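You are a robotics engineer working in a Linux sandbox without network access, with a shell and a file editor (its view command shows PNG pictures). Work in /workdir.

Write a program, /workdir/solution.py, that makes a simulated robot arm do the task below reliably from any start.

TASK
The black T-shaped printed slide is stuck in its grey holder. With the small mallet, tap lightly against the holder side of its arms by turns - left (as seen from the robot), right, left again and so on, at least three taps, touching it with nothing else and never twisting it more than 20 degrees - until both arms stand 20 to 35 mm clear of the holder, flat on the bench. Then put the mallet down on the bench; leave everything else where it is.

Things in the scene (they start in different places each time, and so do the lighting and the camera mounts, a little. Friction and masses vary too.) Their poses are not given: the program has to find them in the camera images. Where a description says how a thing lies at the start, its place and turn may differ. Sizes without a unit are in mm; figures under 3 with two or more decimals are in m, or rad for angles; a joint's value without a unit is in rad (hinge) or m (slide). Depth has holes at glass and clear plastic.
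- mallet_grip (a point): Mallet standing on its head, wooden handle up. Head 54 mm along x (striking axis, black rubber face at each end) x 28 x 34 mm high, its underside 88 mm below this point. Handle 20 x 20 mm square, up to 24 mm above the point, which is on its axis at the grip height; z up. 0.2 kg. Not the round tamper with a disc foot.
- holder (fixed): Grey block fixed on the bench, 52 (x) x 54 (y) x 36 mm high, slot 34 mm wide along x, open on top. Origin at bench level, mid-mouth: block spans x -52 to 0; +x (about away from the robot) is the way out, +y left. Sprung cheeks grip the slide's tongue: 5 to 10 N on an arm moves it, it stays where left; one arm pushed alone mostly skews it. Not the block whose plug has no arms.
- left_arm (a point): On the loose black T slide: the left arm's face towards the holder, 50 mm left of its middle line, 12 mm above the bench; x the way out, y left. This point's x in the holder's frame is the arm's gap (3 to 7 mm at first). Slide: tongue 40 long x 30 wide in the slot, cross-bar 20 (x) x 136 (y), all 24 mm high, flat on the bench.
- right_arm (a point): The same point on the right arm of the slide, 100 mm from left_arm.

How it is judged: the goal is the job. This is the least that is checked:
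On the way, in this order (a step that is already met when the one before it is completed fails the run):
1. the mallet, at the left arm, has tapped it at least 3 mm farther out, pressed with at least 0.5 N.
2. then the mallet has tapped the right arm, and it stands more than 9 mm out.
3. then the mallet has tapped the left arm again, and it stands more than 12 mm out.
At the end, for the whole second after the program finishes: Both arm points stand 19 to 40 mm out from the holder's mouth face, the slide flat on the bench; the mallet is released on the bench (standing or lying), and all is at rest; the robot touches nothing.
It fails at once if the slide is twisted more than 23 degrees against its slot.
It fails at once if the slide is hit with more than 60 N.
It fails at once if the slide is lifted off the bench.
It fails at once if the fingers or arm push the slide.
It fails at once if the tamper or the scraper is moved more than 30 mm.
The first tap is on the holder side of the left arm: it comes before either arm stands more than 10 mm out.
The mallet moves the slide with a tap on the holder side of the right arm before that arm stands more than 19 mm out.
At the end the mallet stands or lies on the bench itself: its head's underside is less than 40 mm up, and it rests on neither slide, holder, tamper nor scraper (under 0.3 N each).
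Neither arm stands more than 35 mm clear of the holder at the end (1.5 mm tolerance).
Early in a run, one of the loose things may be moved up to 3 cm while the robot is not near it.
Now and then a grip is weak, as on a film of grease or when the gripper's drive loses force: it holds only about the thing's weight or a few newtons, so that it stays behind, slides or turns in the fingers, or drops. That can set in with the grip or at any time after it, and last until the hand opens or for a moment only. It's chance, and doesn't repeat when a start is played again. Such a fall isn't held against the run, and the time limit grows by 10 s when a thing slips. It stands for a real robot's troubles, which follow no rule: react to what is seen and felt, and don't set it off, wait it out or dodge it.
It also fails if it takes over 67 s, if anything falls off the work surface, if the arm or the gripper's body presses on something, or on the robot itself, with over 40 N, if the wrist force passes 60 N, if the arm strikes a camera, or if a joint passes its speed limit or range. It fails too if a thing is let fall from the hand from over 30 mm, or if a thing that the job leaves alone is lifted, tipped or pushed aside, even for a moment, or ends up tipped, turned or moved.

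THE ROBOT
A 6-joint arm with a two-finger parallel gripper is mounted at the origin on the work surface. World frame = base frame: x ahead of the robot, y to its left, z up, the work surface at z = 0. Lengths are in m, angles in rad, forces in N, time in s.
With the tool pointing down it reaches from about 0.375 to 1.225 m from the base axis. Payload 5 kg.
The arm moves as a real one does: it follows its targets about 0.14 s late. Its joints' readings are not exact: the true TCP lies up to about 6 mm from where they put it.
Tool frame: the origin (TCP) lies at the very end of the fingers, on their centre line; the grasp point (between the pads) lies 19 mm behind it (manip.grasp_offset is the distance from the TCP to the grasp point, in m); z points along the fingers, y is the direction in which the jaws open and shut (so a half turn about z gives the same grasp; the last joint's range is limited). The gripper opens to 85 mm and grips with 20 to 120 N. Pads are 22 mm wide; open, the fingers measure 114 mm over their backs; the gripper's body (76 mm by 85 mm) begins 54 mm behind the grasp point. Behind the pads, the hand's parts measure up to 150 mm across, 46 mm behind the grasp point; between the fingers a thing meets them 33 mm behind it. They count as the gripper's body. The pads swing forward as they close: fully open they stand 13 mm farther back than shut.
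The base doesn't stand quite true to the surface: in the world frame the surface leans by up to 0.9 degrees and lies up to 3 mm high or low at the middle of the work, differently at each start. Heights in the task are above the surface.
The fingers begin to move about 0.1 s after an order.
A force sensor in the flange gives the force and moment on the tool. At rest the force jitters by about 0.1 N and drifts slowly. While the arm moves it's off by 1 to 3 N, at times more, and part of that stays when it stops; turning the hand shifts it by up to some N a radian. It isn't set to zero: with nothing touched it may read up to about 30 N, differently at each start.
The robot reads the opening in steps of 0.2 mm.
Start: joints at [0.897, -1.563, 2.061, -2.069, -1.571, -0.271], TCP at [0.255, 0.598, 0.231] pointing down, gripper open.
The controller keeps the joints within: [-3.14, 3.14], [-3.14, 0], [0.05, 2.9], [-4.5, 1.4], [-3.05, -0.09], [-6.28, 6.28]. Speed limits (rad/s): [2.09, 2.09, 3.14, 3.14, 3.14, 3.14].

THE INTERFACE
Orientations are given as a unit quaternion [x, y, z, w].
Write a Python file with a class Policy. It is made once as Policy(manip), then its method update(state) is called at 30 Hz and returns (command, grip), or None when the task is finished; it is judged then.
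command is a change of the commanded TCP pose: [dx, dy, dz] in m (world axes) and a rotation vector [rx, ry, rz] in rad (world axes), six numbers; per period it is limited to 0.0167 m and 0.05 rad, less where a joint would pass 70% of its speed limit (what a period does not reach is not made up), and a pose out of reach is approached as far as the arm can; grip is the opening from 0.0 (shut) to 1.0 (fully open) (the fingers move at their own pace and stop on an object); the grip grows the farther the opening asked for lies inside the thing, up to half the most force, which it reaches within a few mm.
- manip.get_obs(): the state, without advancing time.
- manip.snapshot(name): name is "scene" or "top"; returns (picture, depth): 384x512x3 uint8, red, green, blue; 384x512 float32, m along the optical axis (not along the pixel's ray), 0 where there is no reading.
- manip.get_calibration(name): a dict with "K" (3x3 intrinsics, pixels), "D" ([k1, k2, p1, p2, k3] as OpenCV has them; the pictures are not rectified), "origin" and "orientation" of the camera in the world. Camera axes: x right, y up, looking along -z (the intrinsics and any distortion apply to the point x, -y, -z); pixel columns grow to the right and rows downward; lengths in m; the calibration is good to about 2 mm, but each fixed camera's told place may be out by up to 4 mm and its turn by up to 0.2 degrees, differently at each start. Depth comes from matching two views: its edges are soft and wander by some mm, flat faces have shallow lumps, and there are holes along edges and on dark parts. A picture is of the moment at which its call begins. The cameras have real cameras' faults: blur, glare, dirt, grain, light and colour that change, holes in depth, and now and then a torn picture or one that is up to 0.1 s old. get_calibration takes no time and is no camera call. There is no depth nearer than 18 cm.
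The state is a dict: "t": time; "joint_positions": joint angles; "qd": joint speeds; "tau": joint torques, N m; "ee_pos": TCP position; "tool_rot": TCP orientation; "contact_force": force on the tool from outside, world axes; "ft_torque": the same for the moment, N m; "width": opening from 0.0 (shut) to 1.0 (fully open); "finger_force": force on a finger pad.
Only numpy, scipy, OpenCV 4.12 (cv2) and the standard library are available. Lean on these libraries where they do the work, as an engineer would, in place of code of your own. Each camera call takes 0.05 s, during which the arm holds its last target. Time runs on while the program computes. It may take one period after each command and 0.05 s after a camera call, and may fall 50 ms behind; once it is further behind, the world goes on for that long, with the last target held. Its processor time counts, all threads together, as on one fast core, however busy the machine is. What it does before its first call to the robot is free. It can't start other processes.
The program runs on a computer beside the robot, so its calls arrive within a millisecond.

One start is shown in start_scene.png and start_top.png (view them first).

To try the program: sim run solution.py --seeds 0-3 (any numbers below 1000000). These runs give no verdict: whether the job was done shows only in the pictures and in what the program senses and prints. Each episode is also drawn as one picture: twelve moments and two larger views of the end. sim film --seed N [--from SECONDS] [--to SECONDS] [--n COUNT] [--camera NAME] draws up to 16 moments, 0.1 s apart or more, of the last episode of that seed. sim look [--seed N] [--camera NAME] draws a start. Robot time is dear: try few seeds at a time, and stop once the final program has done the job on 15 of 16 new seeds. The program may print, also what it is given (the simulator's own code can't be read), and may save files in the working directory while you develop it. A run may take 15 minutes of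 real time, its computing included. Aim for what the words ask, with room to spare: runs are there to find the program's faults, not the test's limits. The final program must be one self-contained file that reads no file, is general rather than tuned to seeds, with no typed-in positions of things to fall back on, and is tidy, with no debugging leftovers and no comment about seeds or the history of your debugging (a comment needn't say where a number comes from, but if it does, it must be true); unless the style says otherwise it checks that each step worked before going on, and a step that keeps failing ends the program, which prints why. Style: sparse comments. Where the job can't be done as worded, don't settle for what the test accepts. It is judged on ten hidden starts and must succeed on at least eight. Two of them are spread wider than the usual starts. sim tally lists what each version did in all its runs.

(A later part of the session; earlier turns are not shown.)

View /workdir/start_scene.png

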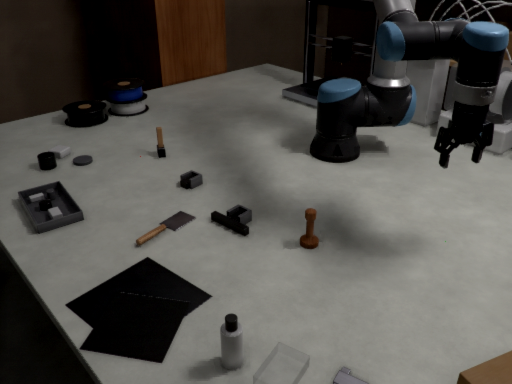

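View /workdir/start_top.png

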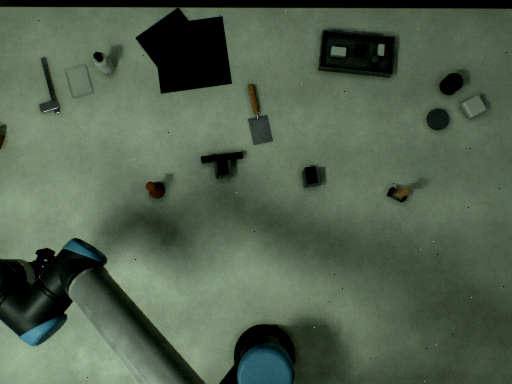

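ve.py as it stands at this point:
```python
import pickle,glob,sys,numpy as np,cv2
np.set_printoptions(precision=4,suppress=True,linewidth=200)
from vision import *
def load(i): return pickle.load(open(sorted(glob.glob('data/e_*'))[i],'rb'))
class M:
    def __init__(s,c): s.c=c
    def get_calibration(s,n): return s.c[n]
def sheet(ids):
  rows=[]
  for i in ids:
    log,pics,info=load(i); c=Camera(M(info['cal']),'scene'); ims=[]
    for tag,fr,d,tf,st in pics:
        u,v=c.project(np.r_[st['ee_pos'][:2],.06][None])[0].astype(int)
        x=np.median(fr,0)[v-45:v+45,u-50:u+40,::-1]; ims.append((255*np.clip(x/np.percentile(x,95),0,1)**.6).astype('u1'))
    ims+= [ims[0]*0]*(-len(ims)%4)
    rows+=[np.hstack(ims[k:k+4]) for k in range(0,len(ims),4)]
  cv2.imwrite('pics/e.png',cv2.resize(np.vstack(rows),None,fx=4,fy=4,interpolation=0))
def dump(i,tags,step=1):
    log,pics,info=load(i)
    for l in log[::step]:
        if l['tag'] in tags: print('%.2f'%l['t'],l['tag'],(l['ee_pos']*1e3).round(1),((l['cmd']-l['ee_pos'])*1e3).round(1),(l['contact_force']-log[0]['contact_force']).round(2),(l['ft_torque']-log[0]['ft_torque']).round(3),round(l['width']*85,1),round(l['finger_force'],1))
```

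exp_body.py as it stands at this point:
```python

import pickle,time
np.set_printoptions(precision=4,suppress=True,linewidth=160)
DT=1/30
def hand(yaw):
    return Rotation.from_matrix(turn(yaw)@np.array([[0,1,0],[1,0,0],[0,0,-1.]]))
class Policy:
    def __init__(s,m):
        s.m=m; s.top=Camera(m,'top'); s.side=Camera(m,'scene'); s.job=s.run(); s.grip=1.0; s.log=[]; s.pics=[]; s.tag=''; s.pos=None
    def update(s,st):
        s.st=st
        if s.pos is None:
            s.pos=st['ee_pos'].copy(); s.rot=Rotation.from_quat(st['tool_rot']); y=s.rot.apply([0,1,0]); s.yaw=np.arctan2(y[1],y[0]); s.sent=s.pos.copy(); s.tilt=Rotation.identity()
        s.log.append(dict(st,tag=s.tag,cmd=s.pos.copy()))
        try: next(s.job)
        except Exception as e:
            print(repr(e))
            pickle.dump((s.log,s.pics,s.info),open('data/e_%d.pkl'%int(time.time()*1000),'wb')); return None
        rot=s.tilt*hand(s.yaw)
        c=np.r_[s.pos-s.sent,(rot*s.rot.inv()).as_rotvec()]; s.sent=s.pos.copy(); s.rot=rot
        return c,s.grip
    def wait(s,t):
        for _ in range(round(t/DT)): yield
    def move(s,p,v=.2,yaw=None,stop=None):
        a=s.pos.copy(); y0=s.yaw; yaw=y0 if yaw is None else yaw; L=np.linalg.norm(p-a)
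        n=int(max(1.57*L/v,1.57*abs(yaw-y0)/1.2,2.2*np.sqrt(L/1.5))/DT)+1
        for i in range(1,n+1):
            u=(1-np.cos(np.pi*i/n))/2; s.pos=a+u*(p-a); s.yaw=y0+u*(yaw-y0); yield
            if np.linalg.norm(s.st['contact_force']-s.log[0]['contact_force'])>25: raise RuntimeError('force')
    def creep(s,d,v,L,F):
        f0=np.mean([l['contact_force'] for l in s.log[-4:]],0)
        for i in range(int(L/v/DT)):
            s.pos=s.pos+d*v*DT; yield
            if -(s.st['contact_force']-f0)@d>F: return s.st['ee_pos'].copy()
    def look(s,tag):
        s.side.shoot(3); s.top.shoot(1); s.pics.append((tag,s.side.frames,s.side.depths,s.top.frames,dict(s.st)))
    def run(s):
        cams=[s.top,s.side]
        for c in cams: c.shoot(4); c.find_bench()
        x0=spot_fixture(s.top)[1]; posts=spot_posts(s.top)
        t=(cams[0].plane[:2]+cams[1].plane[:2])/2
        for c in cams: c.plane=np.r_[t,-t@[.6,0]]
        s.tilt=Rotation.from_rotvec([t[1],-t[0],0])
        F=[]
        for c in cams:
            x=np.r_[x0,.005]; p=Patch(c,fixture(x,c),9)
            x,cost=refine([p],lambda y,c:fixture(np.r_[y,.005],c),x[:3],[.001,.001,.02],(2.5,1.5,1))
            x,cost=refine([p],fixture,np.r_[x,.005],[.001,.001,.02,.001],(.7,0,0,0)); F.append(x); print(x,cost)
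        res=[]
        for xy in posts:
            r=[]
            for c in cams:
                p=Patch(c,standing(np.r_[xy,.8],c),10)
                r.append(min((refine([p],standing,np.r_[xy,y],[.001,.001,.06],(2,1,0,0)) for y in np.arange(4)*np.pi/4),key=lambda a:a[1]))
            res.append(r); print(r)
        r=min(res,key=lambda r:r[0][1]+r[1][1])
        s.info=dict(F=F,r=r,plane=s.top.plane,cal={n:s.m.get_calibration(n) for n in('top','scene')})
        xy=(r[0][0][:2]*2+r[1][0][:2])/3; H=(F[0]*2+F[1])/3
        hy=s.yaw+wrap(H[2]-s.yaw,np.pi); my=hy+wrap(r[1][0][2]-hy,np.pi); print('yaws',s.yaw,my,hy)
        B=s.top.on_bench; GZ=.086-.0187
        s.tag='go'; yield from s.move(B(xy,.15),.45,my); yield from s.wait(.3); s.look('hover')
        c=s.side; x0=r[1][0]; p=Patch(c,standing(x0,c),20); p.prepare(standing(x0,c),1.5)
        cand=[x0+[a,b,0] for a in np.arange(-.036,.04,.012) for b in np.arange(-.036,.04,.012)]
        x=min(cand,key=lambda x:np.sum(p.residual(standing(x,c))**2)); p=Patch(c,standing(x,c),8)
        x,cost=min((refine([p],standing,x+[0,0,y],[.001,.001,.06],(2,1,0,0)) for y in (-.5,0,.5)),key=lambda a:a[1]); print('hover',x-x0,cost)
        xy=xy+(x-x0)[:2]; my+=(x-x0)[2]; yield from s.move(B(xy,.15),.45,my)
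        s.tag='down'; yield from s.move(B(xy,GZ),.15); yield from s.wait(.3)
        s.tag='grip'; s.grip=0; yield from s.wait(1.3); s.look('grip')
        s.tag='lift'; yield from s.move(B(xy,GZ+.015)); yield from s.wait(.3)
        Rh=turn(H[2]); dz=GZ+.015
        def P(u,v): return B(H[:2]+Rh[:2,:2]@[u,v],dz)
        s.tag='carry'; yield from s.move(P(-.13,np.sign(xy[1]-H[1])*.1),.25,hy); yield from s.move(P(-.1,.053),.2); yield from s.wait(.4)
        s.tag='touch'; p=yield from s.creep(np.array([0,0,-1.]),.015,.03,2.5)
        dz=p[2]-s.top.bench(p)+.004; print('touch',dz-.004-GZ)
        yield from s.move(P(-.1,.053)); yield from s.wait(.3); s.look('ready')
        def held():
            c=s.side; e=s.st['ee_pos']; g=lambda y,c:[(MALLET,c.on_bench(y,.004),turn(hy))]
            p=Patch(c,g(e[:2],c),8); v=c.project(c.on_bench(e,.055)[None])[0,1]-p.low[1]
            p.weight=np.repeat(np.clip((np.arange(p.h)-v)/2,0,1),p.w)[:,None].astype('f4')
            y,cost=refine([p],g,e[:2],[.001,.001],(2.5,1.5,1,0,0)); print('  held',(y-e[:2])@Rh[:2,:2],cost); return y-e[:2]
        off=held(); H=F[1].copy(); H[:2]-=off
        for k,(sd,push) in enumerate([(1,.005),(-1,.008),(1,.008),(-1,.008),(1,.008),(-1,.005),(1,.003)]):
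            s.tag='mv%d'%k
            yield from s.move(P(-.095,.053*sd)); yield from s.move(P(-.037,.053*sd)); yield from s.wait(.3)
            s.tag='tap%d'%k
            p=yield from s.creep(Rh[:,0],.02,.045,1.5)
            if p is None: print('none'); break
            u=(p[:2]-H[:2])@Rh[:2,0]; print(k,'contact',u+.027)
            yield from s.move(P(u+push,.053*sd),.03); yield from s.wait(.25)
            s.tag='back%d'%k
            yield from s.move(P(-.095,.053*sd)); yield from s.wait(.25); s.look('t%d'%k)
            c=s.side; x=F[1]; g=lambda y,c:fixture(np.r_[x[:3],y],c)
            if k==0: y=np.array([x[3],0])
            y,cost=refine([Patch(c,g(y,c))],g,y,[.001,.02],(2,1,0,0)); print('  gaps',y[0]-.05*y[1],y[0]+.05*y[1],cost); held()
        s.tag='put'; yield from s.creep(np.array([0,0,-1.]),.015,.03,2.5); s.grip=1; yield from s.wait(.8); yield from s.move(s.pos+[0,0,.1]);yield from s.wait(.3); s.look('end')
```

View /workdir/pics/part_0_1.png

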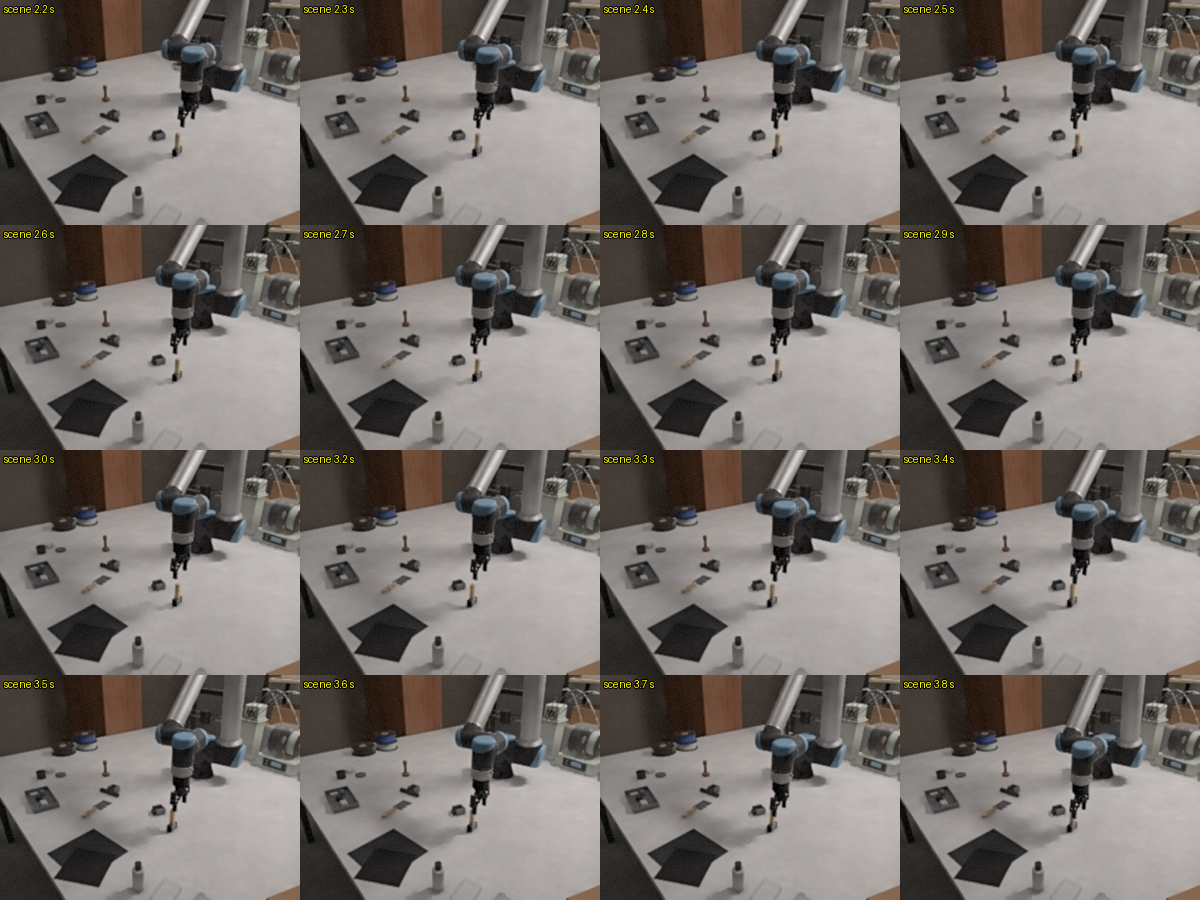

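```bash
cd /workdir; python3 - <<'E'
s=open('exp_body.py').read()
s=s.replace("; yield from s.wait(.3); s.look('hover')\n","; yield from s.move(B(xy,GZ),.15); yield from s.wait(.3); s.look('hover')\n")
s=s.replace("yield from s.move(B(xy,.15),.45,my)\n","yield from s.move(B(xy,GZ),.45,my)\n")
s=s.replace("dz=GZ+.015","dz=GZ+.007").replace("-1.]),.015,.03,2.5)","-1.]),.006,.02,2.0)")
open('exp_body.py','w').write(s)
E
cat vision.py exp_body.py > exp.py; sim run exp.py --seeds 1-2; ls data
```

```text
seed 1: ran (14.59 s, 0.56 s of it while the program computed)
  peaks (forces smoothed over 0.04 s; joint_speed as a share of its limit): {'wrist_N': 14.89, 'joint_speed': 0.45}
  printed:
    [ 0.628  -0.1287  0.313   0.0025] 0.3183187246322632
    [ 0.6368 -0.1237  0.3162  0.0034] 0.2200528383255005
    [(array([0.9283, 0.5392, 2.4615]), 0.6033475399017334), (array([0.9315, 0.5332, 2.2274]), 0.7286460399627686)]
    [(array([0.5718, 0.3694, 0.2707]), 0.15857185423374176), (array([0.5839, 0.3702, 3.4505]), 0.1808265745639801)]
    [(array([ 0.5194, -0.3684,  0.7924]), 0.6266824007034302), (array([ 0.5348, -0.3533,  2.6932]), 0.3229781985282898)]
    yaws -0.40279972304692746 0.3088960977271743 0.31405317592095694
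    hover [-0.0012 -0.001  -0.0054] 0.7832678556442261
    TypeError("'NoneType' object is not subscriptable")
seed 2: ran (41.86 s, 0.53 s of it while the program computed)
  peaks (forces smoothed over 0.04 s; joint_speed as a share of its limit): {'wrist_N': 19.46, 'joint_speed': 0.48}
  printed:
    [ 0.6325  0.1796 -0.2855  0.0043] 0.4498968720436096
    [ 0.6306  0.1916 -0.2859  0.0055] 0.1568702757358551
    [(array([ 0.9384,  0.5317, -0.4932]), 0.669284462928772), (array([0.9169, 0.5186, 2.6892]), 0.7966871857643127)]
    [(array([ 0.4924, -0.3692,  3.0832]), 0.7205794453620911), (array([ 0.4982, -0.3364,  2.6565]), 0.32754671573638916)]
    [(array([0.4189, 0.4583, 1.8292]), 0.5604280233383179), (array([0.42  , 0.4664, 1.8033]), 0.20485711097717285)]
    yaws -0.4027940444370704 -1.3383119266539774 -0.28559131655852693
    hover [ 0.0138  0.0094 -0.0101] 0.7666510939598083
    touch -6.405806503505251e-05
      held [0.0014 0.0076] 0.26339802145957947
    0 contact 0.00718931634624111
      gaps 0.009331746839968234 0.00885140909176853 0.24262507259845734
      held [0.0015 0.0077] 0.2732120454311371
    1 contact 0.011197080800613865
      gaps 0.014608535588830213 0.016764749902702672 0.5255652070045471
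      held [0.0015 0.0096] 0.44231125712394714
    2 contact 0.01846832319613724
      gaps 0.025299360927168706 0.01844198316339155 0.5103716850280762
      held [0.0016 0.0078] 0.2709731459617615
    3 contact 0.02380632478469234
      gaps 0.018693226833904262 0.030018265630234745 0.5612555146217346
      held [0.0011 0.0085] 0.4285743832588196
    4 contact 0.027782234255235662
      gaps 0.03394284077488953 0.02281623195683724 0.6101006269454956
      held [0.0015 0.0077] 0.2706822156906128
    none
    StopIteration()
seed 1 drawn, picture: /workdir/pics/film_14_1.png
seed 2 drawn, picture: /workdir/pics/film_14_2.png
2 run
e_1799221016557.pkl
e_1799221019421.pkl
e_1799221077858.pkl
e_1799221099884.pkl
g_1799220712840.pkl
g_1799220713204.pkl
g_1799220713448.pkl
g_1799220713453.pkl
g_1799220720687.pkl
g_1799220720791.pkl
g_1799220721160.pkl
g_1799220721429.pkl
```

```bash
cd /workdir; python3 -c "
from ve import *
sheet([2,3]); dump(3,['tap0','tap1','tap4'],2); dump(3,['back0'],2); dump(2,['down','grip'],4)"
```

View /workdir/pics/e.png

```text
11.19 tap0 [606.4 245.9  74. ] [ 1.4 -0.4  0.2] [-0.34  0.07 -1.74] [-0.028  0.034  0.006] 19.1 58.6
11.26 tap0 [607.  245.8  74. ] [ 2.2 -0.6  0.2] [-0.34  0.23 -1.72] [-0.029  0.019 -0.008] 19.1 58.6
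11.32 tap0 [607.9 245.5  74. ] [ 2.5 -0.7  0.2] [-0.63 -0.12 -1.82] [-0.044  0.02  -0.016] 19.1 58.6
11.39 tap0 [609.1 245.1  74. ] [ 2.6 -0.7  0.1] [-0.7  -0.18 -1.89] [-0.044 -0.    -0.008] 19.1 58.6
11.46 tap0 [610.4 244.8  74. ] [ 2.6 -0.7  0.1] [-0.48  0.22 -1.83] [-0.03  -0.001 -0.004] 19.1 58.6
11.53 tap0 [611.6 244.4  74. ] [ 2.6 -0.7  0.1] [-0.24  0.08 -2.36] [-0.038  0.01  -0.018] 19.1 58.6
11.59 tap0 [612.9 244.   74. ] [ 2.6 -0.7  0.1] [-0.12  0.38 -2.32] [-0.041  0.006 -0.001] 19.1 58.6
11.66 tap0 [614.2 243.7  74. ] [ 2.7 -0.7  0.1] [-0.33  0.23 -1.89] [-0.052  0.013  0.005] 19.1 58.6
11.72 tap0 [615.4 243.3  74. ] [ 2.7 -0.7  0.1] [-0.11  0.16 -1.57] [-0.042 -0.001  0.004] 19.1 58.6
11.79 tap0 [616.7 242.9  74. ] [ 2.7 -0.7  0.2] [-0.01  0.25 -1.43] [-0.039  0.    -0.01 ] 19.1 58.6
11.86 tap0 [618.  242.5  74. ] [ 2.7 -0.7  0.1] [-0.12  0.1  -1.84] [-0.047  0.011  0.005] 19.1 58.6
11.93 tap0 [619.3 242.1  74. ] [ 2.6 -0.7  0.1] [-0.19  0.04 -1.6 ] [-0.034 -0.017 -0.014] 19.1 58.6
11.99 tap0 [620.6 241.8  74. ] [ 2.7 -0.7  0.1] [-0.32  0.14 -1.5 ] [-0.044 -0.005 -0.008] 19.1 58.6
12.06 tap0 [621.8 241.4  74. ] [ 2.7 -0.7  0.1] [-0.21  0.02 -2.23] [-0.039  0.002 -0.021] 19.1 58.6
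12.12 tap0 [623.1 241.   73.9] [ 2.7 -0.7  0.2] [-2.7   0.56 -0.92] [ 0.078  0.85  -0.002] 19.1 58.8
12.19 tap0 [624.1 240.7  73.8] [ 2.7 -0.7  0.3] [-4.01  0.55  0.21] [ 0.034  1.276 -0.062] 19.1 58.9
12.26 tap0 [625.2 240.3  73.8] [ 2.7 -0.6  0.3] [-4.13 -0.12 -0.09] [-0.086  1.302 -0.07 ] 19.1 58.9
12.32 tap0 [626.3 240.   73.8] [ 1.6 -0.3  0.3] [-3.71 -0.19 -0.35] [-0.138  1.215 -0.101] 19.1 58.9
12.39 tap0 [627.  239.8  73.8] [ 0.9 -0.1  0.3] [-3.92 -0.13 -0.  ] [-0.129  1.242 -0.086] 19.1 58.9
12.46 tap0 [627.2 239.7  73.8] [ 0.7 -0.   0.3] [-3.68 -0.27 -0.09] [-0.146  1.266 -0.087] 19.1 58.9
12.53 tap0 [627.3 239.7  73.8] [0.6 0.  0.4] [-3.89 -0.33 -0.01] [-0.171  1.269 -0.087] 19.1 58.9
15.26 tap1 [576.5 144.3  72.7] [ 0.9 -0.2  0.2] [-0.66  0.35 -1.89] [-0.045 -0.005 -0.014] 19.1 58.7
15.32 tap1 [576.8 144.2  72.6] [ 1.9 -0.5  0.2] [-0.76  0.6  -1.61] [-0.044  0.028 -0.01 ] 19.1 58.7
15.39 tap1 [577.5 144.   72.6] [ 2.4 -0.7  0.2] [-0.49  0.21 -1.6 ] [-0.039  0.028 -0.005] 19.1 58.7
15.46 tap1 [578.6 143.6  72.7] [ 2.6 -0.7  0.1] [-0.46  0.34 -1.68] [-0.044  0.005 -0.007] 19.1 58.7
15.53 tap1 [579.8 143.3  72.7] [ 2.6 -0.7  0.1] [-0.56  0.09 -1.77] [-0.048  0.011 -0.003] 19.1 58.7
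15.59 tap1 [581.1 142.9  72.7] [ 2.6 -0.7  0.1] [-0.5   0.27 -1.7 ] [-0.042 -0.002 -0.008] 19.1 58.7
15.66 tap1 [582.4 142.5  72.7] [ 2.6 -0.8  0.1] [-0.25  0.35 -1.99] [-0.05   0.011  0.002] 19.1 58.7
15.72 tap1 [583.7 142.2  72.7] [ 2.7 -0.7  0.1] [-0.29  0.02 -1.84] [-0.043 -0.004 -0.005] 19.1 58.7
15.79 tap1 [585.  141.8  72.7] [ 2.6 -0.8  0.1] [-0.63  0.36 -1.64] [-0.049  0.007  0.007] 19.1 58.7
15.86 tap1 [586.2 141.4  72.7] [ 2.7 -0.8  0.1] [-0.42  0.42 -1.66] [-0.052  0.002  0.004] 19.1 58.7
15.93 tap1 [587.5 141.   72.7] [ 2.7 -0.7  0.1] [-0.17  0.5  -1.47] [-0.043 -0.001 -0.006] 19.1 58.7
15.99 tap1 [588.8 140.7  72.7] [ 2.7 -0.7  0.1] [-0.45 -0.05 -1.59] [-0.055 -0.002  0.005] 19.1 58.7
16.06 tap1 [590.1 140.3  72.7] [ 2.7 -0.8  0.1] [-0.36  0.4  -1.55] [-0.049  0.     0.01 ] 19.1 58.7
16.12 tap1 [591.4 139.9  72.7] [ 2.6 -0.7  0.1] [-0.37  0.27 -2.05] [-0.059  0.001  0.021] 19.1 58.7
16.19 tap1 [592.6 139.5  72.7] [ 2.6 -0.8  0.1] [ 0.06  0.34 -1.87] [-0.054  0.009 -0.007] 19.1 58.7
16.26 tap1 [593.9 139.2  72.7] [ 2.7 -0.8  0.1] [-0.18  0.07 -2.32] [-0.04  -0.002  0.001] 19.1 58.7
16.32 tap1 [595.2 138.8  72.7] [ 2.7 -0.8  0.1] [ 0.06  0.3  -1.82] [-0.036 -0.003  0.002] 19.1 58.7
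16.39 tap1 [596.5 138.4  72.7] [ 2.7 -0.8  0.1] [-0.25 -0.19 -2.  ] [-0.033  0.009 -0.002] 19.1 58.7
16.46 tap1 [597.6 138.1  72.6] [ 2.3 -0.7  0.2] [-3.86  1.96 -0.1 ] [0.52  1.124 0.06 ] 19.1 59.0
16.52 tap1 [598.6 137.9  72.5] [ 2.4 -0.8  0.3] [-3.06  2.1  -0.33] [0.722 0.98  0.067] 19.1 58.9
16.59 tap1 [599.6 137.6  72.5] [ 3.1 -1.   0.3] [-3.28  2.57 -0.27] [0.775 0.992 0.083] 19.1 58.9
16.66 tap1 [600.8 137.2  72.5] [ 3.3 -1.1  0.3] [-2.89  2.75 -0.92] [0.796 0.937 0.1  ] 19.1 58.9
16.73 tap1 [602.3 136.8  72.5] [ 2.4 -0.8  0.3] [-3.    2.14 -1.49] [0.769 0.816 0.066] 19.1 58.9
16.79 tap1 [603.4 136.5  72.5] [ 1.3 -0.5  0.3] [-2.49  2.18 -1.65] [0.779 0.767 0.075] 19.1 58.9
16.86 tap1 [604.  136.3  72.5] [ 0.8 -0.3  0.3] [-2.85  2.3  -1.36] [0.804 0.776 0.076] 19.1 58.9
16.93 tap1 [604.2 136.2  72.5] [ 0.5 -0.2  0.3] [-3.05  2.53 -1.16] [0.818 0.796 0.087] 19.1 58.9
16.99 tap1 [604.3 136.2  72.5] [ 0.5 -0.2  0.3] [-2.75  2.41 -1.08] [0.83  0.805 0.068] 19.1 58.9
30.06 tap4 [606.4 245.9  74. ] [ 1.4 -0.4  0.1] [-0.78  0.12 -2.1 ] [-0.028  0.019 -0.007] 19.1 58.8
30.12 tap4 [606.9 245.8  74. ] [ 2.2 -0.6  0.2] [-0.53 -0.06 -2.06] [-0.023  0.043 -0.01 ] 19.1 58.8
30.19 tap4 [607.9 245.5  74. ] [ 2.5 -0.7  0.2] [-0.74  0.22 -2.15] [-0.027  0.025  0.004] 19.1 58.8
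30.26 tap4 [609.1 245.1  74. ] [ 2.6 -0.7  0.1] [-0.31  0.23 -1.97] [-0.051 -0.022 -0.005] 19.1 58.8
30.32 tap4 [610.3 244.8  74. ] [ 2.6 -0.7  0.1] [-0.12  0.08 -1.69] [-0.042 -0.006 -0.008] 19.1 58.8
30.39 tap4 [611.6 244.4  74. ] [ 2.7 -0.7  0.1] [-0.32  0.33 -1.92] [-0.043  0.007  0.003] 19.1 58.8
30.46 tap4 [612.9 244.   74. ] [ 2.6 -0.7  0.1] [-0.71  0.   -2.21] [-0.04   0.01  -0.006] 19.1 58.8
30.52 tap4 [614.2 243.7  74. ] [ 2.6 -0.7  0.1] [-0.72  0.23 -2.29] [-0.046  0.009 -0.009] 19.1 58.8
30.59 tap4 [615.4 243.3  74. ] [ 2.7 -0.7  0.1] [-0.33  0.19 -1.94] [-0.048 -0.003  0.001] 19.1 58.8
30.66 tap4 [616.7 242.9  74. ] [ 2.7 -0.7  0.1] [-0.66  0.15 -1.87] [-0.048 -0.007 -0.01 ] 19.1 58.8
30.73 tap4 [618.  242.5  74. ] [ 2.7 -0.7  0.2] [-0.21  0.2  -1.87] [-0.043  0.004 -0.   ] 19.1 58.8
30.79 tap4 [619.3 242.2  74. ] [ 2.7 -0.7  0.1] [-0.37  0.32 -2.22] [-0.033 -0.008  0.002] 19.1 58.8
30.86 tap4 [620.6 241.8  74. ] [ 2.7 -0.7  0.1] [-0.57 -0.07 -1.88] [-0.034  0.01  -0.01 ] 19.1 58.8
30.93 tap4 [621.8 241.4  74. ] [ 2.7 -0.7  0.1] [-0.43 -0.24 -1.82] [-0.045  0.006  0.005] 19.1 58.8
30.99 tap4 [623.1 241.   74. ] [ 2.7 -0.7  0.1] [-0.37 -0.28 -2.07] [-0.05   0.004 -0.003] 19.1 58.8
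31.06 tap4 [624.4 240.7  74. ] [ 2.7 -0.7  0.1] [-0.04  0.16 -2.02] [-0.037  0.011  0.001] 19.1 58.8
31.12 tap4 [625.7 240.3  74. ] [ 2.6 -0.7  0.1] [-0.51 -0.07 -2.37] [-0.043 -0.005 -0.008] 19.1 58.8
31.19 tap4 [627.  239.9  74. ] [ 2.7 -0.7  0.1] [-0.6   0.03 -1.93] [-0.038  0.015 -0.006] 19.1 58.8
31.26 tap4 [628.2 239.5  74. ] [ 2.7 -0.7  0.1] [-0.12  0.18 -2.23] [-0.042  0.017  0.004] 19.1 58.8
31.32 tap4 [629.5 239.2  74. ] [ 2.7 -0.7  0.1] [ 0.12 -0.11 -1.96] [-0.032 -0.006  0.01 ] 19.1 58.8
31.39 tap4 [630.8 238.8  74. ] [ 2.7 -0.7  0.1] [-0.17  0.33 -1.98] [-0.048  0.011  0.004] 19.1 58.8
31.46 tap4 [632.1 238.4  74. ] [ 2.7 -0.7  0.2] [-0.18  0.08 -2.05] [-0.043  0.007  0.005] 19.1 58.8
31.52 tap4 [633.4 238.   74. ] [ 2.7 -0.7  0.1] [-0.14  0.53 -2.21] [-0.047  0.009  0.003] 19.1 58.8
31.59 tap4 [634.6 237.6  74. ] [ 2.7 -0.7  0.2] [-0.4  -0.04 -2.35] [-0.038  0.016 -0.011] 19.1 58.9
31.66 tap4 [635.9 237.3  73.9] [ 2.7 -0.7  0.2] [-1.12 -0.14 -0.97] [-0.129  0.29   0.002] 19.1 58.9
31.73 tap4 [637.1 236.9  73.9] [ 2.8 -0.7  0.2] [-1.4   0.01 -1.59] [-0.143  0.314 -0.005] 19.1 58.9
31.79 tap4 [638.3 236.5  73.9] [ 2.8 -0.7  0.2] [-1.18 -0.27 -2.04] [-0.14   0.319  0.005] 19.1 58.9
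31.86 tap4 [639.6 236.1  73.9] [ 2.8 -0.7  0.2] [-1.26  0.31 -2.02] [-0.159  0.336 -0.002] 19.1 58.9
31.93 tap4 [640.9 235.7  73.9] [ 2.8 -0.7  0.2] [-1.47  0.21 -1.84] [-0.133  0.376 -0.006] 19.1 58.9
31.99 tap4 [642.2 235.4  73.9] [ 2.8 -0.7  0.3] [-1.51 -0.05 -2.31] [-0.132  0.41  -0.002] 19.1 58.9
32.06 tap4 [643.4 235.   73.9] [ 2.3 -0.6  0.3] [-1.85  0.44 -2.04] [-0.152  0.497 -0.007] 19.1 58.8
32.12 tap4 [644.5 234.7  73.8] [ 2.4 -0.5  0.3] [-2.76 -0.58 -2.08] [-0.211  0.787 -0.062] 19.1 58.9
32.19 tap4 [645.4 234.4  73.8] [ 3.1 -0.7  0.4] [-2.5   0.1  -2.15] [-0.178  0.818 -0.06 ] 19.1 58.8
32.26 tap4 [646.7 234.   73.8] [ 3.3 -0.8  0.4] [-2.52 -0.07 -2.09] [-0.175  0.775 -0.056] 19.1 58.8
32.33 tap4 [648.1 233.6  73.8] [ 2.4 -0.5  0.4] [-2.02  0.1  -1.84] [-0.139  0.69  -0.062] 19.1 58.8
32.39 tap4 [649.4 233.3  73.9] [ 1.1 -0.2  0.3] [-0.47  0.39 -2.22] [-0.043  0.03  -0.008] 19.1 58.8
32.46 tap4 [650.  233.1  74. ] [ 0.5 -0.1  0.2] [-0.89  0.18 -2.04] [-0.048  0.07  -0.023] 19.1 58.8
32.52 tap4 [650.2 233.1  74. ] [ 0.3 -0.   0.2] [-0.99  0.21 -1.78] [-0.033  0.092 -0.013] 19.1 58.8
32.59 tap4 [650.3 233.   74. ] [0.2 0.  0.2] [-1.19 -0.04 -1.95] [-0.036  0.093 -0.009] 19.1 58.8
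12.59 back0 [627.3 239.7  73.8] [-1.5  0.6  0.3] [-3.61 -0.5  -0.53] [-0.194  1.137 -0.077] 19.1 58.9
12.66 back0 [626.6 240.   73.9] [-6.8  2.1  0.3] [ 0.24 -0.09 -2.13] [ 0.056  0.094 -0.012] 19.1 58.6
12.72 back0 [623.7 240.9  74. ] [-13.3   3.9   0.1] [ 2.42 -0.84 -1.53] [-0.107 -0.206 -0.008] 19.1 58.7
12.79 back0 [617.6 242.7  74. ] [-18.7   5.5   0.1] [ 1.79 -0.05 -1.61] [-0.092 -0.171 -0.004] 19.1 58.7
12.86 back0 [608.5 245.4  74. ] [-22.3   6.6   0.1] [ 1.45  0.76 -1.76] [-0.08  -0.115 -0.001] 19.1 58.7
12.93 back0 [597.5 248.6  74. ] [-23.5   6.9   0.1] [ 0.34 -0.02 -1.98] [-0.052 -0.042 -0.005] 19.1 58.7
12.99 back0 [585.5 252.2  74. ] [-22.2   6.5   0.1] [ 0.64 -0.21 -1.6 ] [-0.049  0.038 -0.001] 19.1 58.7
13.06 back0 [574.  255.5  74. ] [-18.4   5.4   0.1] [ 0.23 -0.07 -1.76] [-0.01   0.106 -0.002] 19.1 58.7
13.12 back0 [564.1 258.4  73.9] [-12.7   3.7   0.1] [-0.38  0.56 -1.45] [ 0.015  0.178 -0.015] 19.1 58.7
13.19 back0 [557.  260.5  73.9] [-6.   1.8  0.2] [-0.58 -0.26 -2.46] [ 0.019  0.218 -0.009] 19.1 58.7
13.26 back0 [553.2 261.6  73.9] [-2.3  0.7  0.1] [-0.45  1.06 -1.68] [ 0.001  0.163 -0.002] 19.1 58.7
13.32 back0 [551.6 262.   73.9] [-0.7  0.2  0.1] [ 0.29  0.13 -1.96] [-0.02   0.066  0.001] 19.1 58.7
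13.39 back0 [551.1 262.2  73.9] [-0.1  0.1  0.1] [ 0.55 -0.04 -1.85] [-0.036  0.027 -0.   ] 19.1 58.7
3.96 down [575.1 369.   68.3] [-0.4 -0.3  0. ] [1.97 3.47 0.15] [-0.018 -0.077  0.033] 84.9 0.0
4.09 down [574.7 368.8  68.3] [-0. -0.  0.] [2.12 3.72 0.01] [-0.015 -0.072  0.019] 84.9 0.0
4.22 grip [574.7 368.7  68.3] [ 0. -0. -0.] [ 2.2   3.54 -0.06] [-0.008 -0.073  0.02 ] 84.9 0.0
4.36 grip [574.7 368.7  68.3] [-0.  0. -0.] [ 2.19  3.68 -0.02] [-0.019 -0.067  0.029] 77.4 0.0
4.49 grip [574.7 368.7  68.3] [-0.  0. -0.] [ 2.15  3.68 -0.05] [-0.016 -0.075  0.028] 58.7 0.0
4.62 grip [574.7 368.7  68.3] [-0. -0. -0.] [ 2.2   3.48 -0.01] [-0.016 -0.083  0.031] 38.7 0.0
4.76 grip [574.8 368.7  68.3] [-0.1 -0.  -0.1] [ 4.53  5.71 -1.1 ] [ 0.7   -0.645  0.028] 19.1 59.6
4.89 grip [574.7 368.7  68.2] [0. 0. 0.] [ 2.42  3.75 -0.39] [-0.014 -0.122  0.024] 19.1 59.4
5.03 grip [574.7 368.7  68.3] [0. 0. 0.] [ 2.35  3.56 -0.43] [-0.015 -0.113  0.041] 19.1 59.4
5.16 grip [574.7 368.7  68.3] [0. 0. 0.] [ 2.48  3.48 -0.53] [ 0.002 -0.116  0.031] 19.1 59.4
5.29 grip [574.7 368.7  68.2] [0. 0. 0.] [ 2.2   3.59 -0.34] [-0.016 -0.109  0.021] 19.1 59.4
5.42 grip [574.7 368.7  68.2] [0. 0. 0.] [ 2.43  3.54 -0.5 ] [ 0.005 -0.117  0.032] 19.1 59.4
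```

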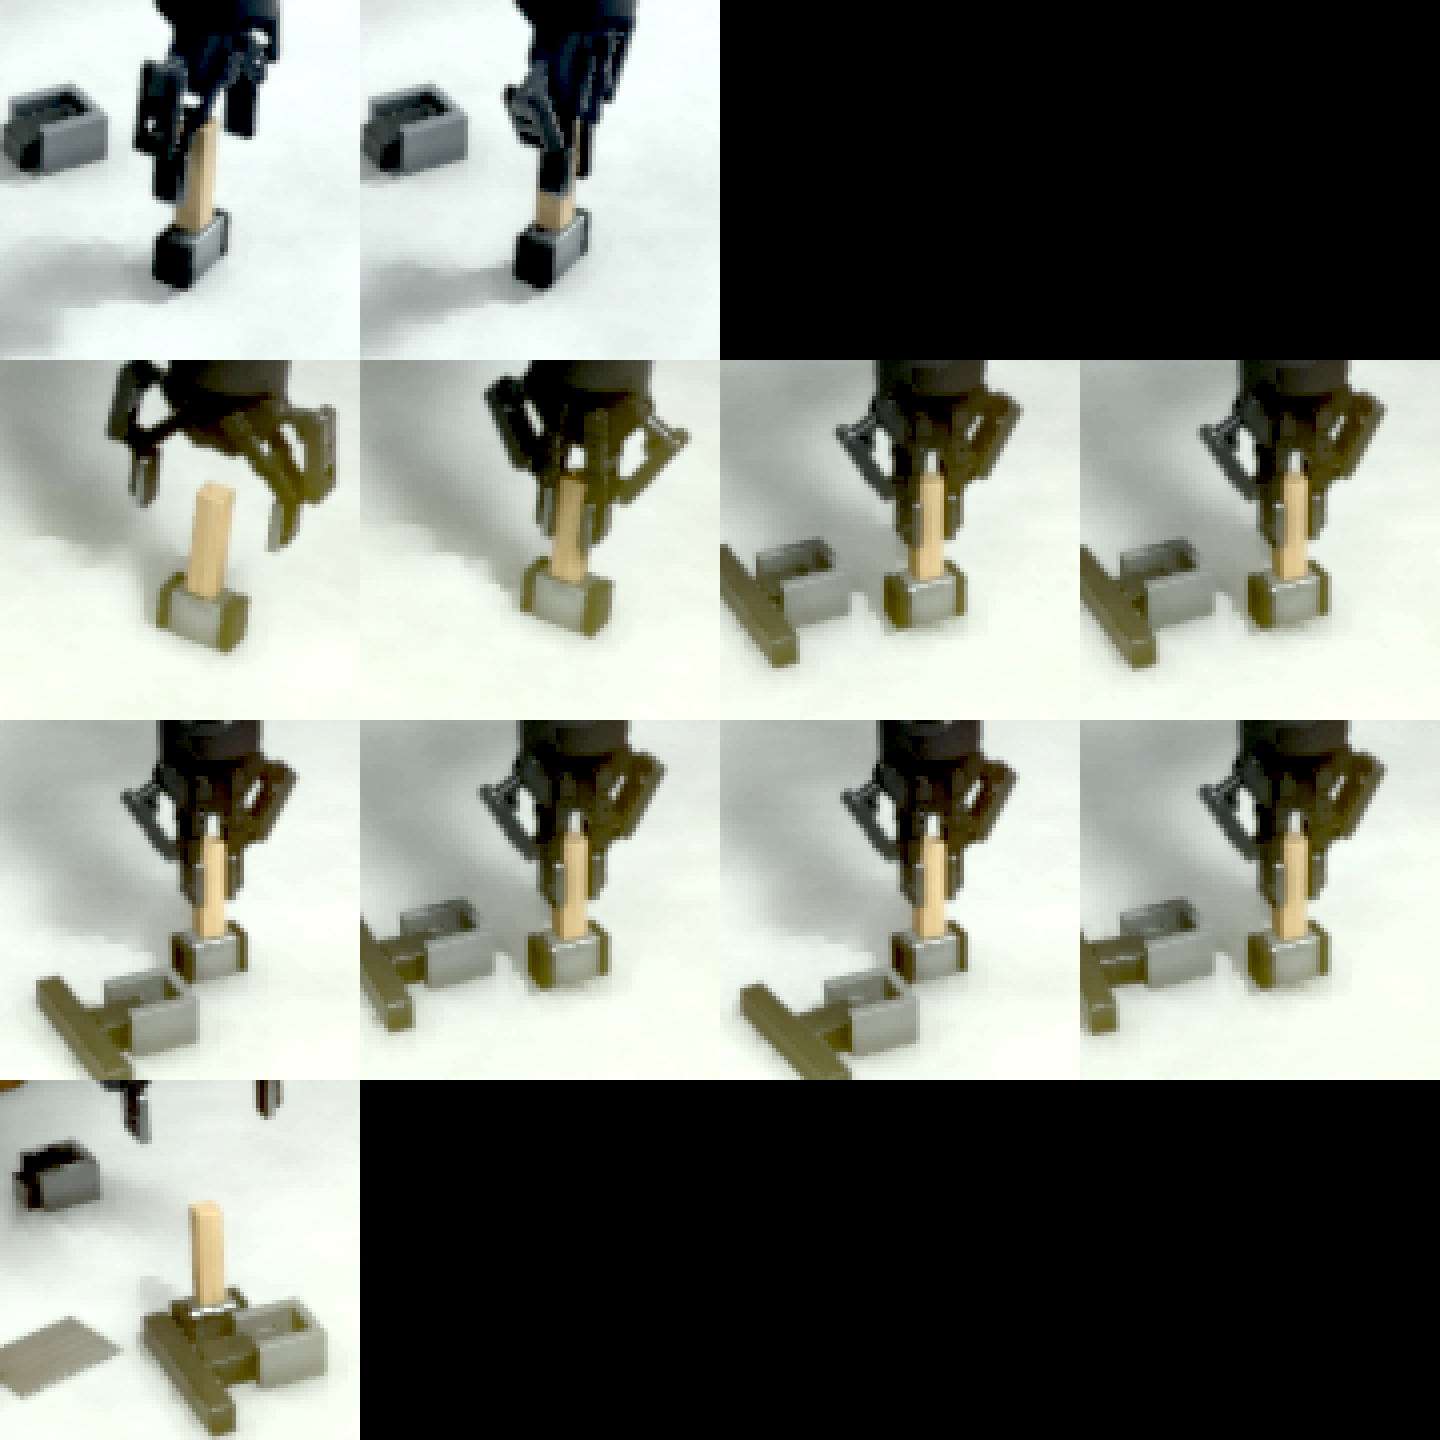

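```bash
cd /workdir; python3 -c "
from ve import *
dump(2,['lift','carry','touch'],4); dump(3,['touch'],2)"
```

View /workdir/pics/film_14_1.png

```text
5.76 lift [574.6 368.7  68.3] [0.  0.  2.8] [ 2.25  3.69 -1.96] [ 0.016 -0.112  0.017] 19.1 59.4
5.89 lift [574.3 368.6  72.6] [0.4 0.1 9.9] [ 1.84  3.49 -3.45] [-0.006 -0.071  0.023] 19.1 59.4
6.03 lift [574.7 368.7  81. ] [-0.  -0.   2.3] [ 2.32  3.11 -1.84] [-0.015 -0.101  0.017] 19.1 59.4
6.16 lift [574.6 368.7  82.9] [0.1 0.  0.4] [ 2.35  3.3  -2.58] [-0.011 -0.083  0.01 ] 19.1 59.4
6.29 carry [574.6 368.7  83.1] [ 0.  -0.5  0.2] [ 2.01  3.58 -2.6 ] [ 0.005 -0.093  0.031] 19.1 59.4
6.42 carry [574.3 367.5  83.1] [-0.8 -4.1  0.1] [ 2.48  4.21 -2.2 ] [ 0.054 -0.072  0.022] 19.1 59.4
6.56 carry [573.2 362.6  83. ] [-1.8 -8.4  0. ] [ 2.54  4.44 -2.08] [ 0.06  -0.093  0.022] 19.1 59.4
6.69 carry [571.1 353.2  82.8] [ -2.7 -12.7  -0. ] [ 1.78  3.6  -1.41] [ 0.055 -0.091  0.029] 19.1 59.4
6.83 carry [568.1 339.5  82.7] [ -3.7 -16.8  -0.2] [ 1.98  4.34 -2.67] [ 0.057 -0.09   0.027] 19.1 59.4
6.96 carry [564.2 321.7  82.4] [ -4.5 -20.4  -0.2] [ 1.45  4.58 -1.82] [ 0.046 -0.094  0.022] 19.1 59.4
7.09 carry [559.4 300.2  82. ] [ -5.3 -23.7  -0.3] [ 2.18  4.35 -2.07] [ 0.037 -0.1    0.036] 19.1 59.4
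7.22 carry [554.  275.5  81.6] [ -6.  -26.4  -0.4] [ 2.12  3.31 -3.04] [ 0.033 -0.092  0.032] 19.1 59.4
7.36 carry [548.3 248.7  81.5] [ -6.9 -29.3  -0.8] [ 3.02 17.86  0.84] [ 4.783 -0.718 -0.246] 19.1 59.2
7.49 carry [541.6 219.3  81. ] [ -7.1 -30.9  -0.8] [ 1.44 15.96  3.48] [ 4.259  0.305 -0.135] 19.1 60.0
7.62 carry [534.8 188.1  80.5] [ -7.4 -31.7  -0.8] [ 0.65 13.53  4.3 ] [ 3.478  0.254 -0.008] 19.1 60.4
7.76 carry [528.  156.   80.1] [ -7.8 -31.8  -1.1] [1.1  7.75 7.24] [2.089 0.281 0.081] 19.1 60.5
7.89 carry [521.1 123.8  79.7] [ -7.9 -31.3  -1.2] [ 3.66 12.02  5.07] [ 2.496 -0.419 -0.106] 19.1 60.4
8.03 carry [513.3  92.   78.6] [ -6.9 -29.9  -0.6] [ 1.61  4.79 -1.83] [-0.138 -0.09   0.033] 19.1 59.6
8.16 carry [506.4  61.7  78. ] [ -6.5 -28.2  -0.4] [ 3.12  3.26 -2.48] [-0.149 -0.109  0.006] 19.1 59.6
8.29 carry [500.1  33.2  77.5] [ -5.9 -25.9  -0.4] [ 1.38  3.82 -1.26] [-0.153 -0.11   0.035] 19.1 59.6
8.43 carry [494.2   7.2  77. ] [ -5.3 -23.1  -0.3] [ 2.19  3.21 -1.93] [-0.162 -0.092  0.03 ] 19.1 59.6
8.56 carry [489.1 -15.8  76.6] [ -4.5 -19.7  -0.3] [ 1.92  3.69 -2.35] [-0.162 -0.099  0.02 ] 19.1 59.6
8.69 carry [484.7 -35.3  76.3] [ -3.6 -16.   -0.2] [ 1.92  3.26 -2.65] [-0.179 -0.096  0.035] 19.1 59.6
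8.82 carry [481.1 -50.9  76. ] [ -2.6 -11.9  -0.1] [ 2.18  2.57 -2.11] [-0.193 -0.115  0.034] 19.1 59.6
8.96 carry [478.6 -62.2  75.8] [-1.6 -7.5 -0. ] [ 1.65  3.48 -2.36] [-0.189 -0.092  0.039] 19.1 59.6
9.09 carry [477.  -69.1  75.7] [-0.6 -3.   0. ] [ 2.16  3.03 -2.28] [-0.189 -0.098  0.017] 19.1 59.6
9.22 carry [477.3 -72.3  75.6] [ 7.3 -6.5  0. ] [ 1.71  4.43 -1.9 ] [-0.032  0.028  0.048] 19.1 59.6
9.36 carry [486.2 -80.1  75.4] [ 16.5 -13.7  -0.1] [ 0.79  3.53 -2.08] [-0.024  0.028  0.041] 19.1 59.6
9.49 carry [502.9 -93.8  75.4] [ 14.4 -11.9  -0.2] [ 1.96  3.77 -2.77] [-0.164 -0.16   0.027] 19.1 59.6
9.62 carry [ 515.7 -104.4   75.2] [ 3.8 -3.1 -0.1] [ 2.96  2.18 -1.5 ] [-0.286 -0.286  0.028] 19.1 59.6
9.76 carry [ 518.9 -107.1   75.1] [ 0.6 -0.4  0.1] [ 1.91  3.42 -1.75] [-0.138 -0.161  0.033] 19.1 59.6
9.89 carry [ 519.3 -107.4   75. ] [ 0.2 -0.1  0.1] [ 1.79  3.44 -1.96] [-0.13  -0.103  0.035] 19.1 59.6
10.03 touch [ 519.4 -107.5   75. ] [ 0.1 -0.1 -0.3] [ 1.43  3.52 -2.  ] [-0.127 -0.112  0.025] 19.1 59.6
10.16 touch [ 519.4 -107.5   74.5] [ 0.1 -0.1 -0.6] [ 1.75  3.22 -1.78] [-0.113 -0.115  0.042] 19.1 59.6
10.29 touch [ 519.4 -107.5   73.8] [ 0.1 -0.1 -0.7] [ 2.3   3.23 -1.92] [-0.118 -0.109  0.028] 19.1 59.6
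10.43 touch [ 519.4 -107.5   73. ] [ 0.1 -0.1 -0.7] [ 2.04  3.46 -1.59] [-0.107 -0.109  0.036] 19.1 59.6
10.56 touch [ 519.4 -107.5   72.2] [ 0.1 -0.1 -0.7] [ 2.13  3.43 -1.94] [-0.119 -0.103  0.028] 19.1 59.6
10.69 touch [ 519.4 -107.5   71.4] [ 0.1 -0.1 -0.7] [ 2.19  3.23 -1.9 ] [-0.136 -0.114  0.023] 19.1 59.6
10.82 touch [ 519.4 -107.5   70.6] [ 0.1 -0.1 -0.7] [ 2.11  3.54 -1.75] [-0.133 -0.105  0.014] 19.1 59.6
10.96 touch [ 519.4 -107.5   69.8] [ 0.1 -0.1 -0.7] [ 2.45  3.61 -1.57] [-0.108 -0.109  0.031] 19.1 59.6
11.09 touch [ 519.3 -107.5   69. ] [ 0.1 -0.1 -0.7] [ 2.22  3.25 -1.78] [-0.114 -0.118  0.023] 19.1 59.6
11.22 touch [ 519.4 -107.5   68.2] [ 0.1 -0.1 -0.7] [ 2.15  3.13 -1.8 ] [-0.12  -0.119  0.026] 19.1 59.6
11.36 touch [ 519.4 -107.5   67.4] [ 0.1 -0.1 -0.7] [ 2.42  3.28 -1.62] [-0.121 -0.115  0.026] 19.1 59.6
11.49 touch [ 519.4 -107.5   66.6] [ 0.1 -0.1 -0.7] [ 2.39  3.07 -1.8 ] [-0.123 -0.114  0.028] 19.1 59.6
11.62 touch [ 519.4 -107.5   65.8] [ 0.1 -0.1 -0.7] [ 2.23  3.09 -1.9 ] [-0.119 -0.109  0.032] 19.1 59.6
11.76 touch [ 519.4 -107.5   65. ] [ 0.1 -0.1 -0.7] [ 2.42  3.25 -1.85] [-0.124 -0.114  0.027] 19.1 59.6
11.89 touch [ 519.4 -107.5   64.2] [ 0.1 -0.1 -0.7] [ 2.36  3.14 -1.68] [-0.129 -0.107  0.026] 19.1 59.6
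12.03 touch [ 519.4 -107.5   63.4] [ 0.1 -0.1 -0.7] [ 2.49  2.88 -1.79] [-0.106 -0.104  0.016] 19.1 59.6
12.16 touch [ 519.4 -107.5   62.6] [ 0.1 -0.1 -0.7] [ 2.41  3.19 -1.65] [-0.115 -0.11   0.017] 19.1 59.6
12.29 touch [ 519.4 -107.5   61.8] [ 0.1 -0.1 -0.7] [ 2.3   3.25 -1.36] [-0.116 -0.122  0.033] 19.1 59.6
12.43 touch [ 519.4 -107.5   61. ] [ 0.1 -0.1 -0.7] [ 2.05  3.13 -1.28] [-0.115 -0.116  0.028] 19.1 59.6
12.56 touch [ 519.4 -107.5   60.2] [ 0.1 -0.1 -0.7] [ 2.32  3.26 -1.33] [-0.127 -0.115  0.024] 19.1 59.6
12.69 touch [ 519.4 -107.5   59.4] [ 0.1 -0.1 -0.7] [ 1.87  3.65 -0.96] [-0.119 -0.109  0.03 ] 19.1 59.6
12.82 touch [ 519.4 -107.5   58.6] [ 0.1 -0.1 -0.7] [ 1.91  3.57 -1.34] [-0.117 -0.1    0.03 ] 19.1 59.6
12.96 touch [ 519.4 -107.5   57.8] [ 0.1 -0.1 -0.7] [ 2.28  3.44 -1.36] [-0.114 -0.102  0.019] 19.1 59.6
13.09 touch [ 519.4 -107.5   57. ] [ 0.1 -0.1 -0.7] [ 2.34  3.61 -1.68] [-0.118 -0.104  0.031] 19.1 59.6
13.22 touch [ 519.4 -107.5   56.2] [ 0.1 -0.1 -0.7] [ 2.15  3.2  -1.6 ] [-0.111 -0.116  0.03 ] 19.1 59.6
8.46 touch [550.7 262.6  77. ] [ 0.1  0.  -0.3] [ 0.01  0.53 -2.08] [-0.044  0.016  0.001] 19.1 58.5
8.53 touch [550.7 262.6  76.8] [ 0.1  0.  -0.5] [ 0.15  0.4  -2.1 ] [-0.047  0.007  0.003] 19.1 58.5
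8.59 touch [550.7 262.6  76.5] [ 0.1  0.  -0.6] [ 0.06  0.22 -2.3 ] [-0.04   0.005 -0.007] 19.1 58.5
8.66 touch [550.7 262.6  76.2] [ 0.1  0.  -0.6] [ 0.08  0.22 -1.99] [-0.035  0.004  0.006] 19.1 58.5
8.72 touch [550.7 262.6  75.8] [ 0.1  0.  -0.6] [ 0.26  0.16 -2.24] [-0.05  -0.002 -0.003] 19.1 58.5
8.79 touch [550.7 262.6  75.4] [ 0.1  0.  -0.7] [ 0.19  0.03 -1.7 ] [-0.031  0.007 -0.005] 19.1 58.5
8.86 touch [550.7 262.6  75. ] [ 0.1  0.  -0.7] [ 0.13  0.09 -1.74] [-0.04  -0.005 -0.006] 19.1 58.5
8.93 touch [550.7 262.6  74.6] [ 0.1  0.  -0.7] [ 0.23  0.11 -1.95] [-0.043 -0.    -0.008] 19.1 58.5
8.99 touch [550.7 262.6  74.2] [ 0.1  0.  -0.6] [ 0.03  0.26 -1.6 ] [-0.041  0.014 -0.   ] 19.1 58.5
9.06 touch [550.7 262.6  73.8] [ 0.1  0.  -0.7] [ 0.21  0.1  -1.6 ] [-0.036  0.    -0.014] 19.1 58.5
9.12 touch [550.7 262.6  73.4] [ 0.1  0.  -0.7] [ 0.37 -0.07 -1.78] [-0.046  0.005  0.006] 19.1 58.5
9.19 touch [550.7 262.6  73. ] [ 0.1  0.  -0.6] [ 0.26  0.02 -1.75] [-0.038  0.012 -0.005] 19.1 58.5
9.26 touch [550.7 262.6  72.6] [ 0.1  0.  -0.7] [ 0.27  0.17 -1.93] [-0.049  0.001 -0.014] 19.1 58.5
9.32 touch [550.7 262.6  72.2] [ 0.1  0.  -0.7] [ 0.35 -0.1  -1.74] [-0.035 -0.005 -0.009] 19.1 58.5
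9.39 touch [550.7 262.6  71.8] [ 0.1  0.  -0.6] [ 0.23  0.   -1.48] [-0.029 -0.018 -0.008] 19.1 58.5
9.46 touch [550.7 262.6  71.4] [ 0.1  0.  -0.7] [ 0.17  0.12 -1.21] [-0.037 -0.011  0.001] 19.1 58.5
9.53 touch [550.7 262.6  71. ] [ 0.1  0.  -0.7] [-0.18 -0.36 -1.64] [-0.047 -0.007  0.002] 19.1 58.5
9.59 touch [550.7 262.6  70.6] [ 0.1  0.  -0.6] [-0.19 -0.17 -1.51] [-0.035 -0.    -0.009] 19.1 58.5
9.66 touch [550.7 262.6  70.2] [ 0.1  0.  -0.6] [ 0.11 -0.09 -0.47] [-0.039  0.031 -0.002] 19.1 58.6
9.72 touch [550.9 262.7  70. ] [-0.  -0.1 -0. ] [-7.14  0.48 14.84] [ 0.027  2.251 -0.025] 19.1 60.7
9.79 touch [550.9 262.7  70.1] [-0.  -0.1  3.2] [-1.95 -0.31  2.27] [-0.214  0.647 -0.012] 19.1 59.1
9.86 touch [550.7 262.6  71.2] [0.2 0.  2.9] [ 0.21  0.04 -2.31] [-0.043  0.018 -0.   ] 19.1 58.5
9.93 touch [550.7 262.6  72.7] [0.1 0.  1.3] [-0.15 -0.33 -1.98] [-0.039  0.005  0.01 ] 19.1 58.5
9.99 touch [550.8 262.6  73.5] [0.1 0.  0.5] [ 0.08  0.04 -1.93] [-0.034  0.01  -0.007] 19.1 58.5
10.06 touch [550.8 262.6  73.8] [0.1 0.  0.3] [ 0.19 -0.08 -1.96] [-0.034 -0.003 -0.011] 19.1 58.5
10.12 touch [550.7 262.6  73.9] [0.1 0.  0.2] [ 0.18 -0.14 -2.13] [-0.042  0.015  0.008] 19.1 58.5
```

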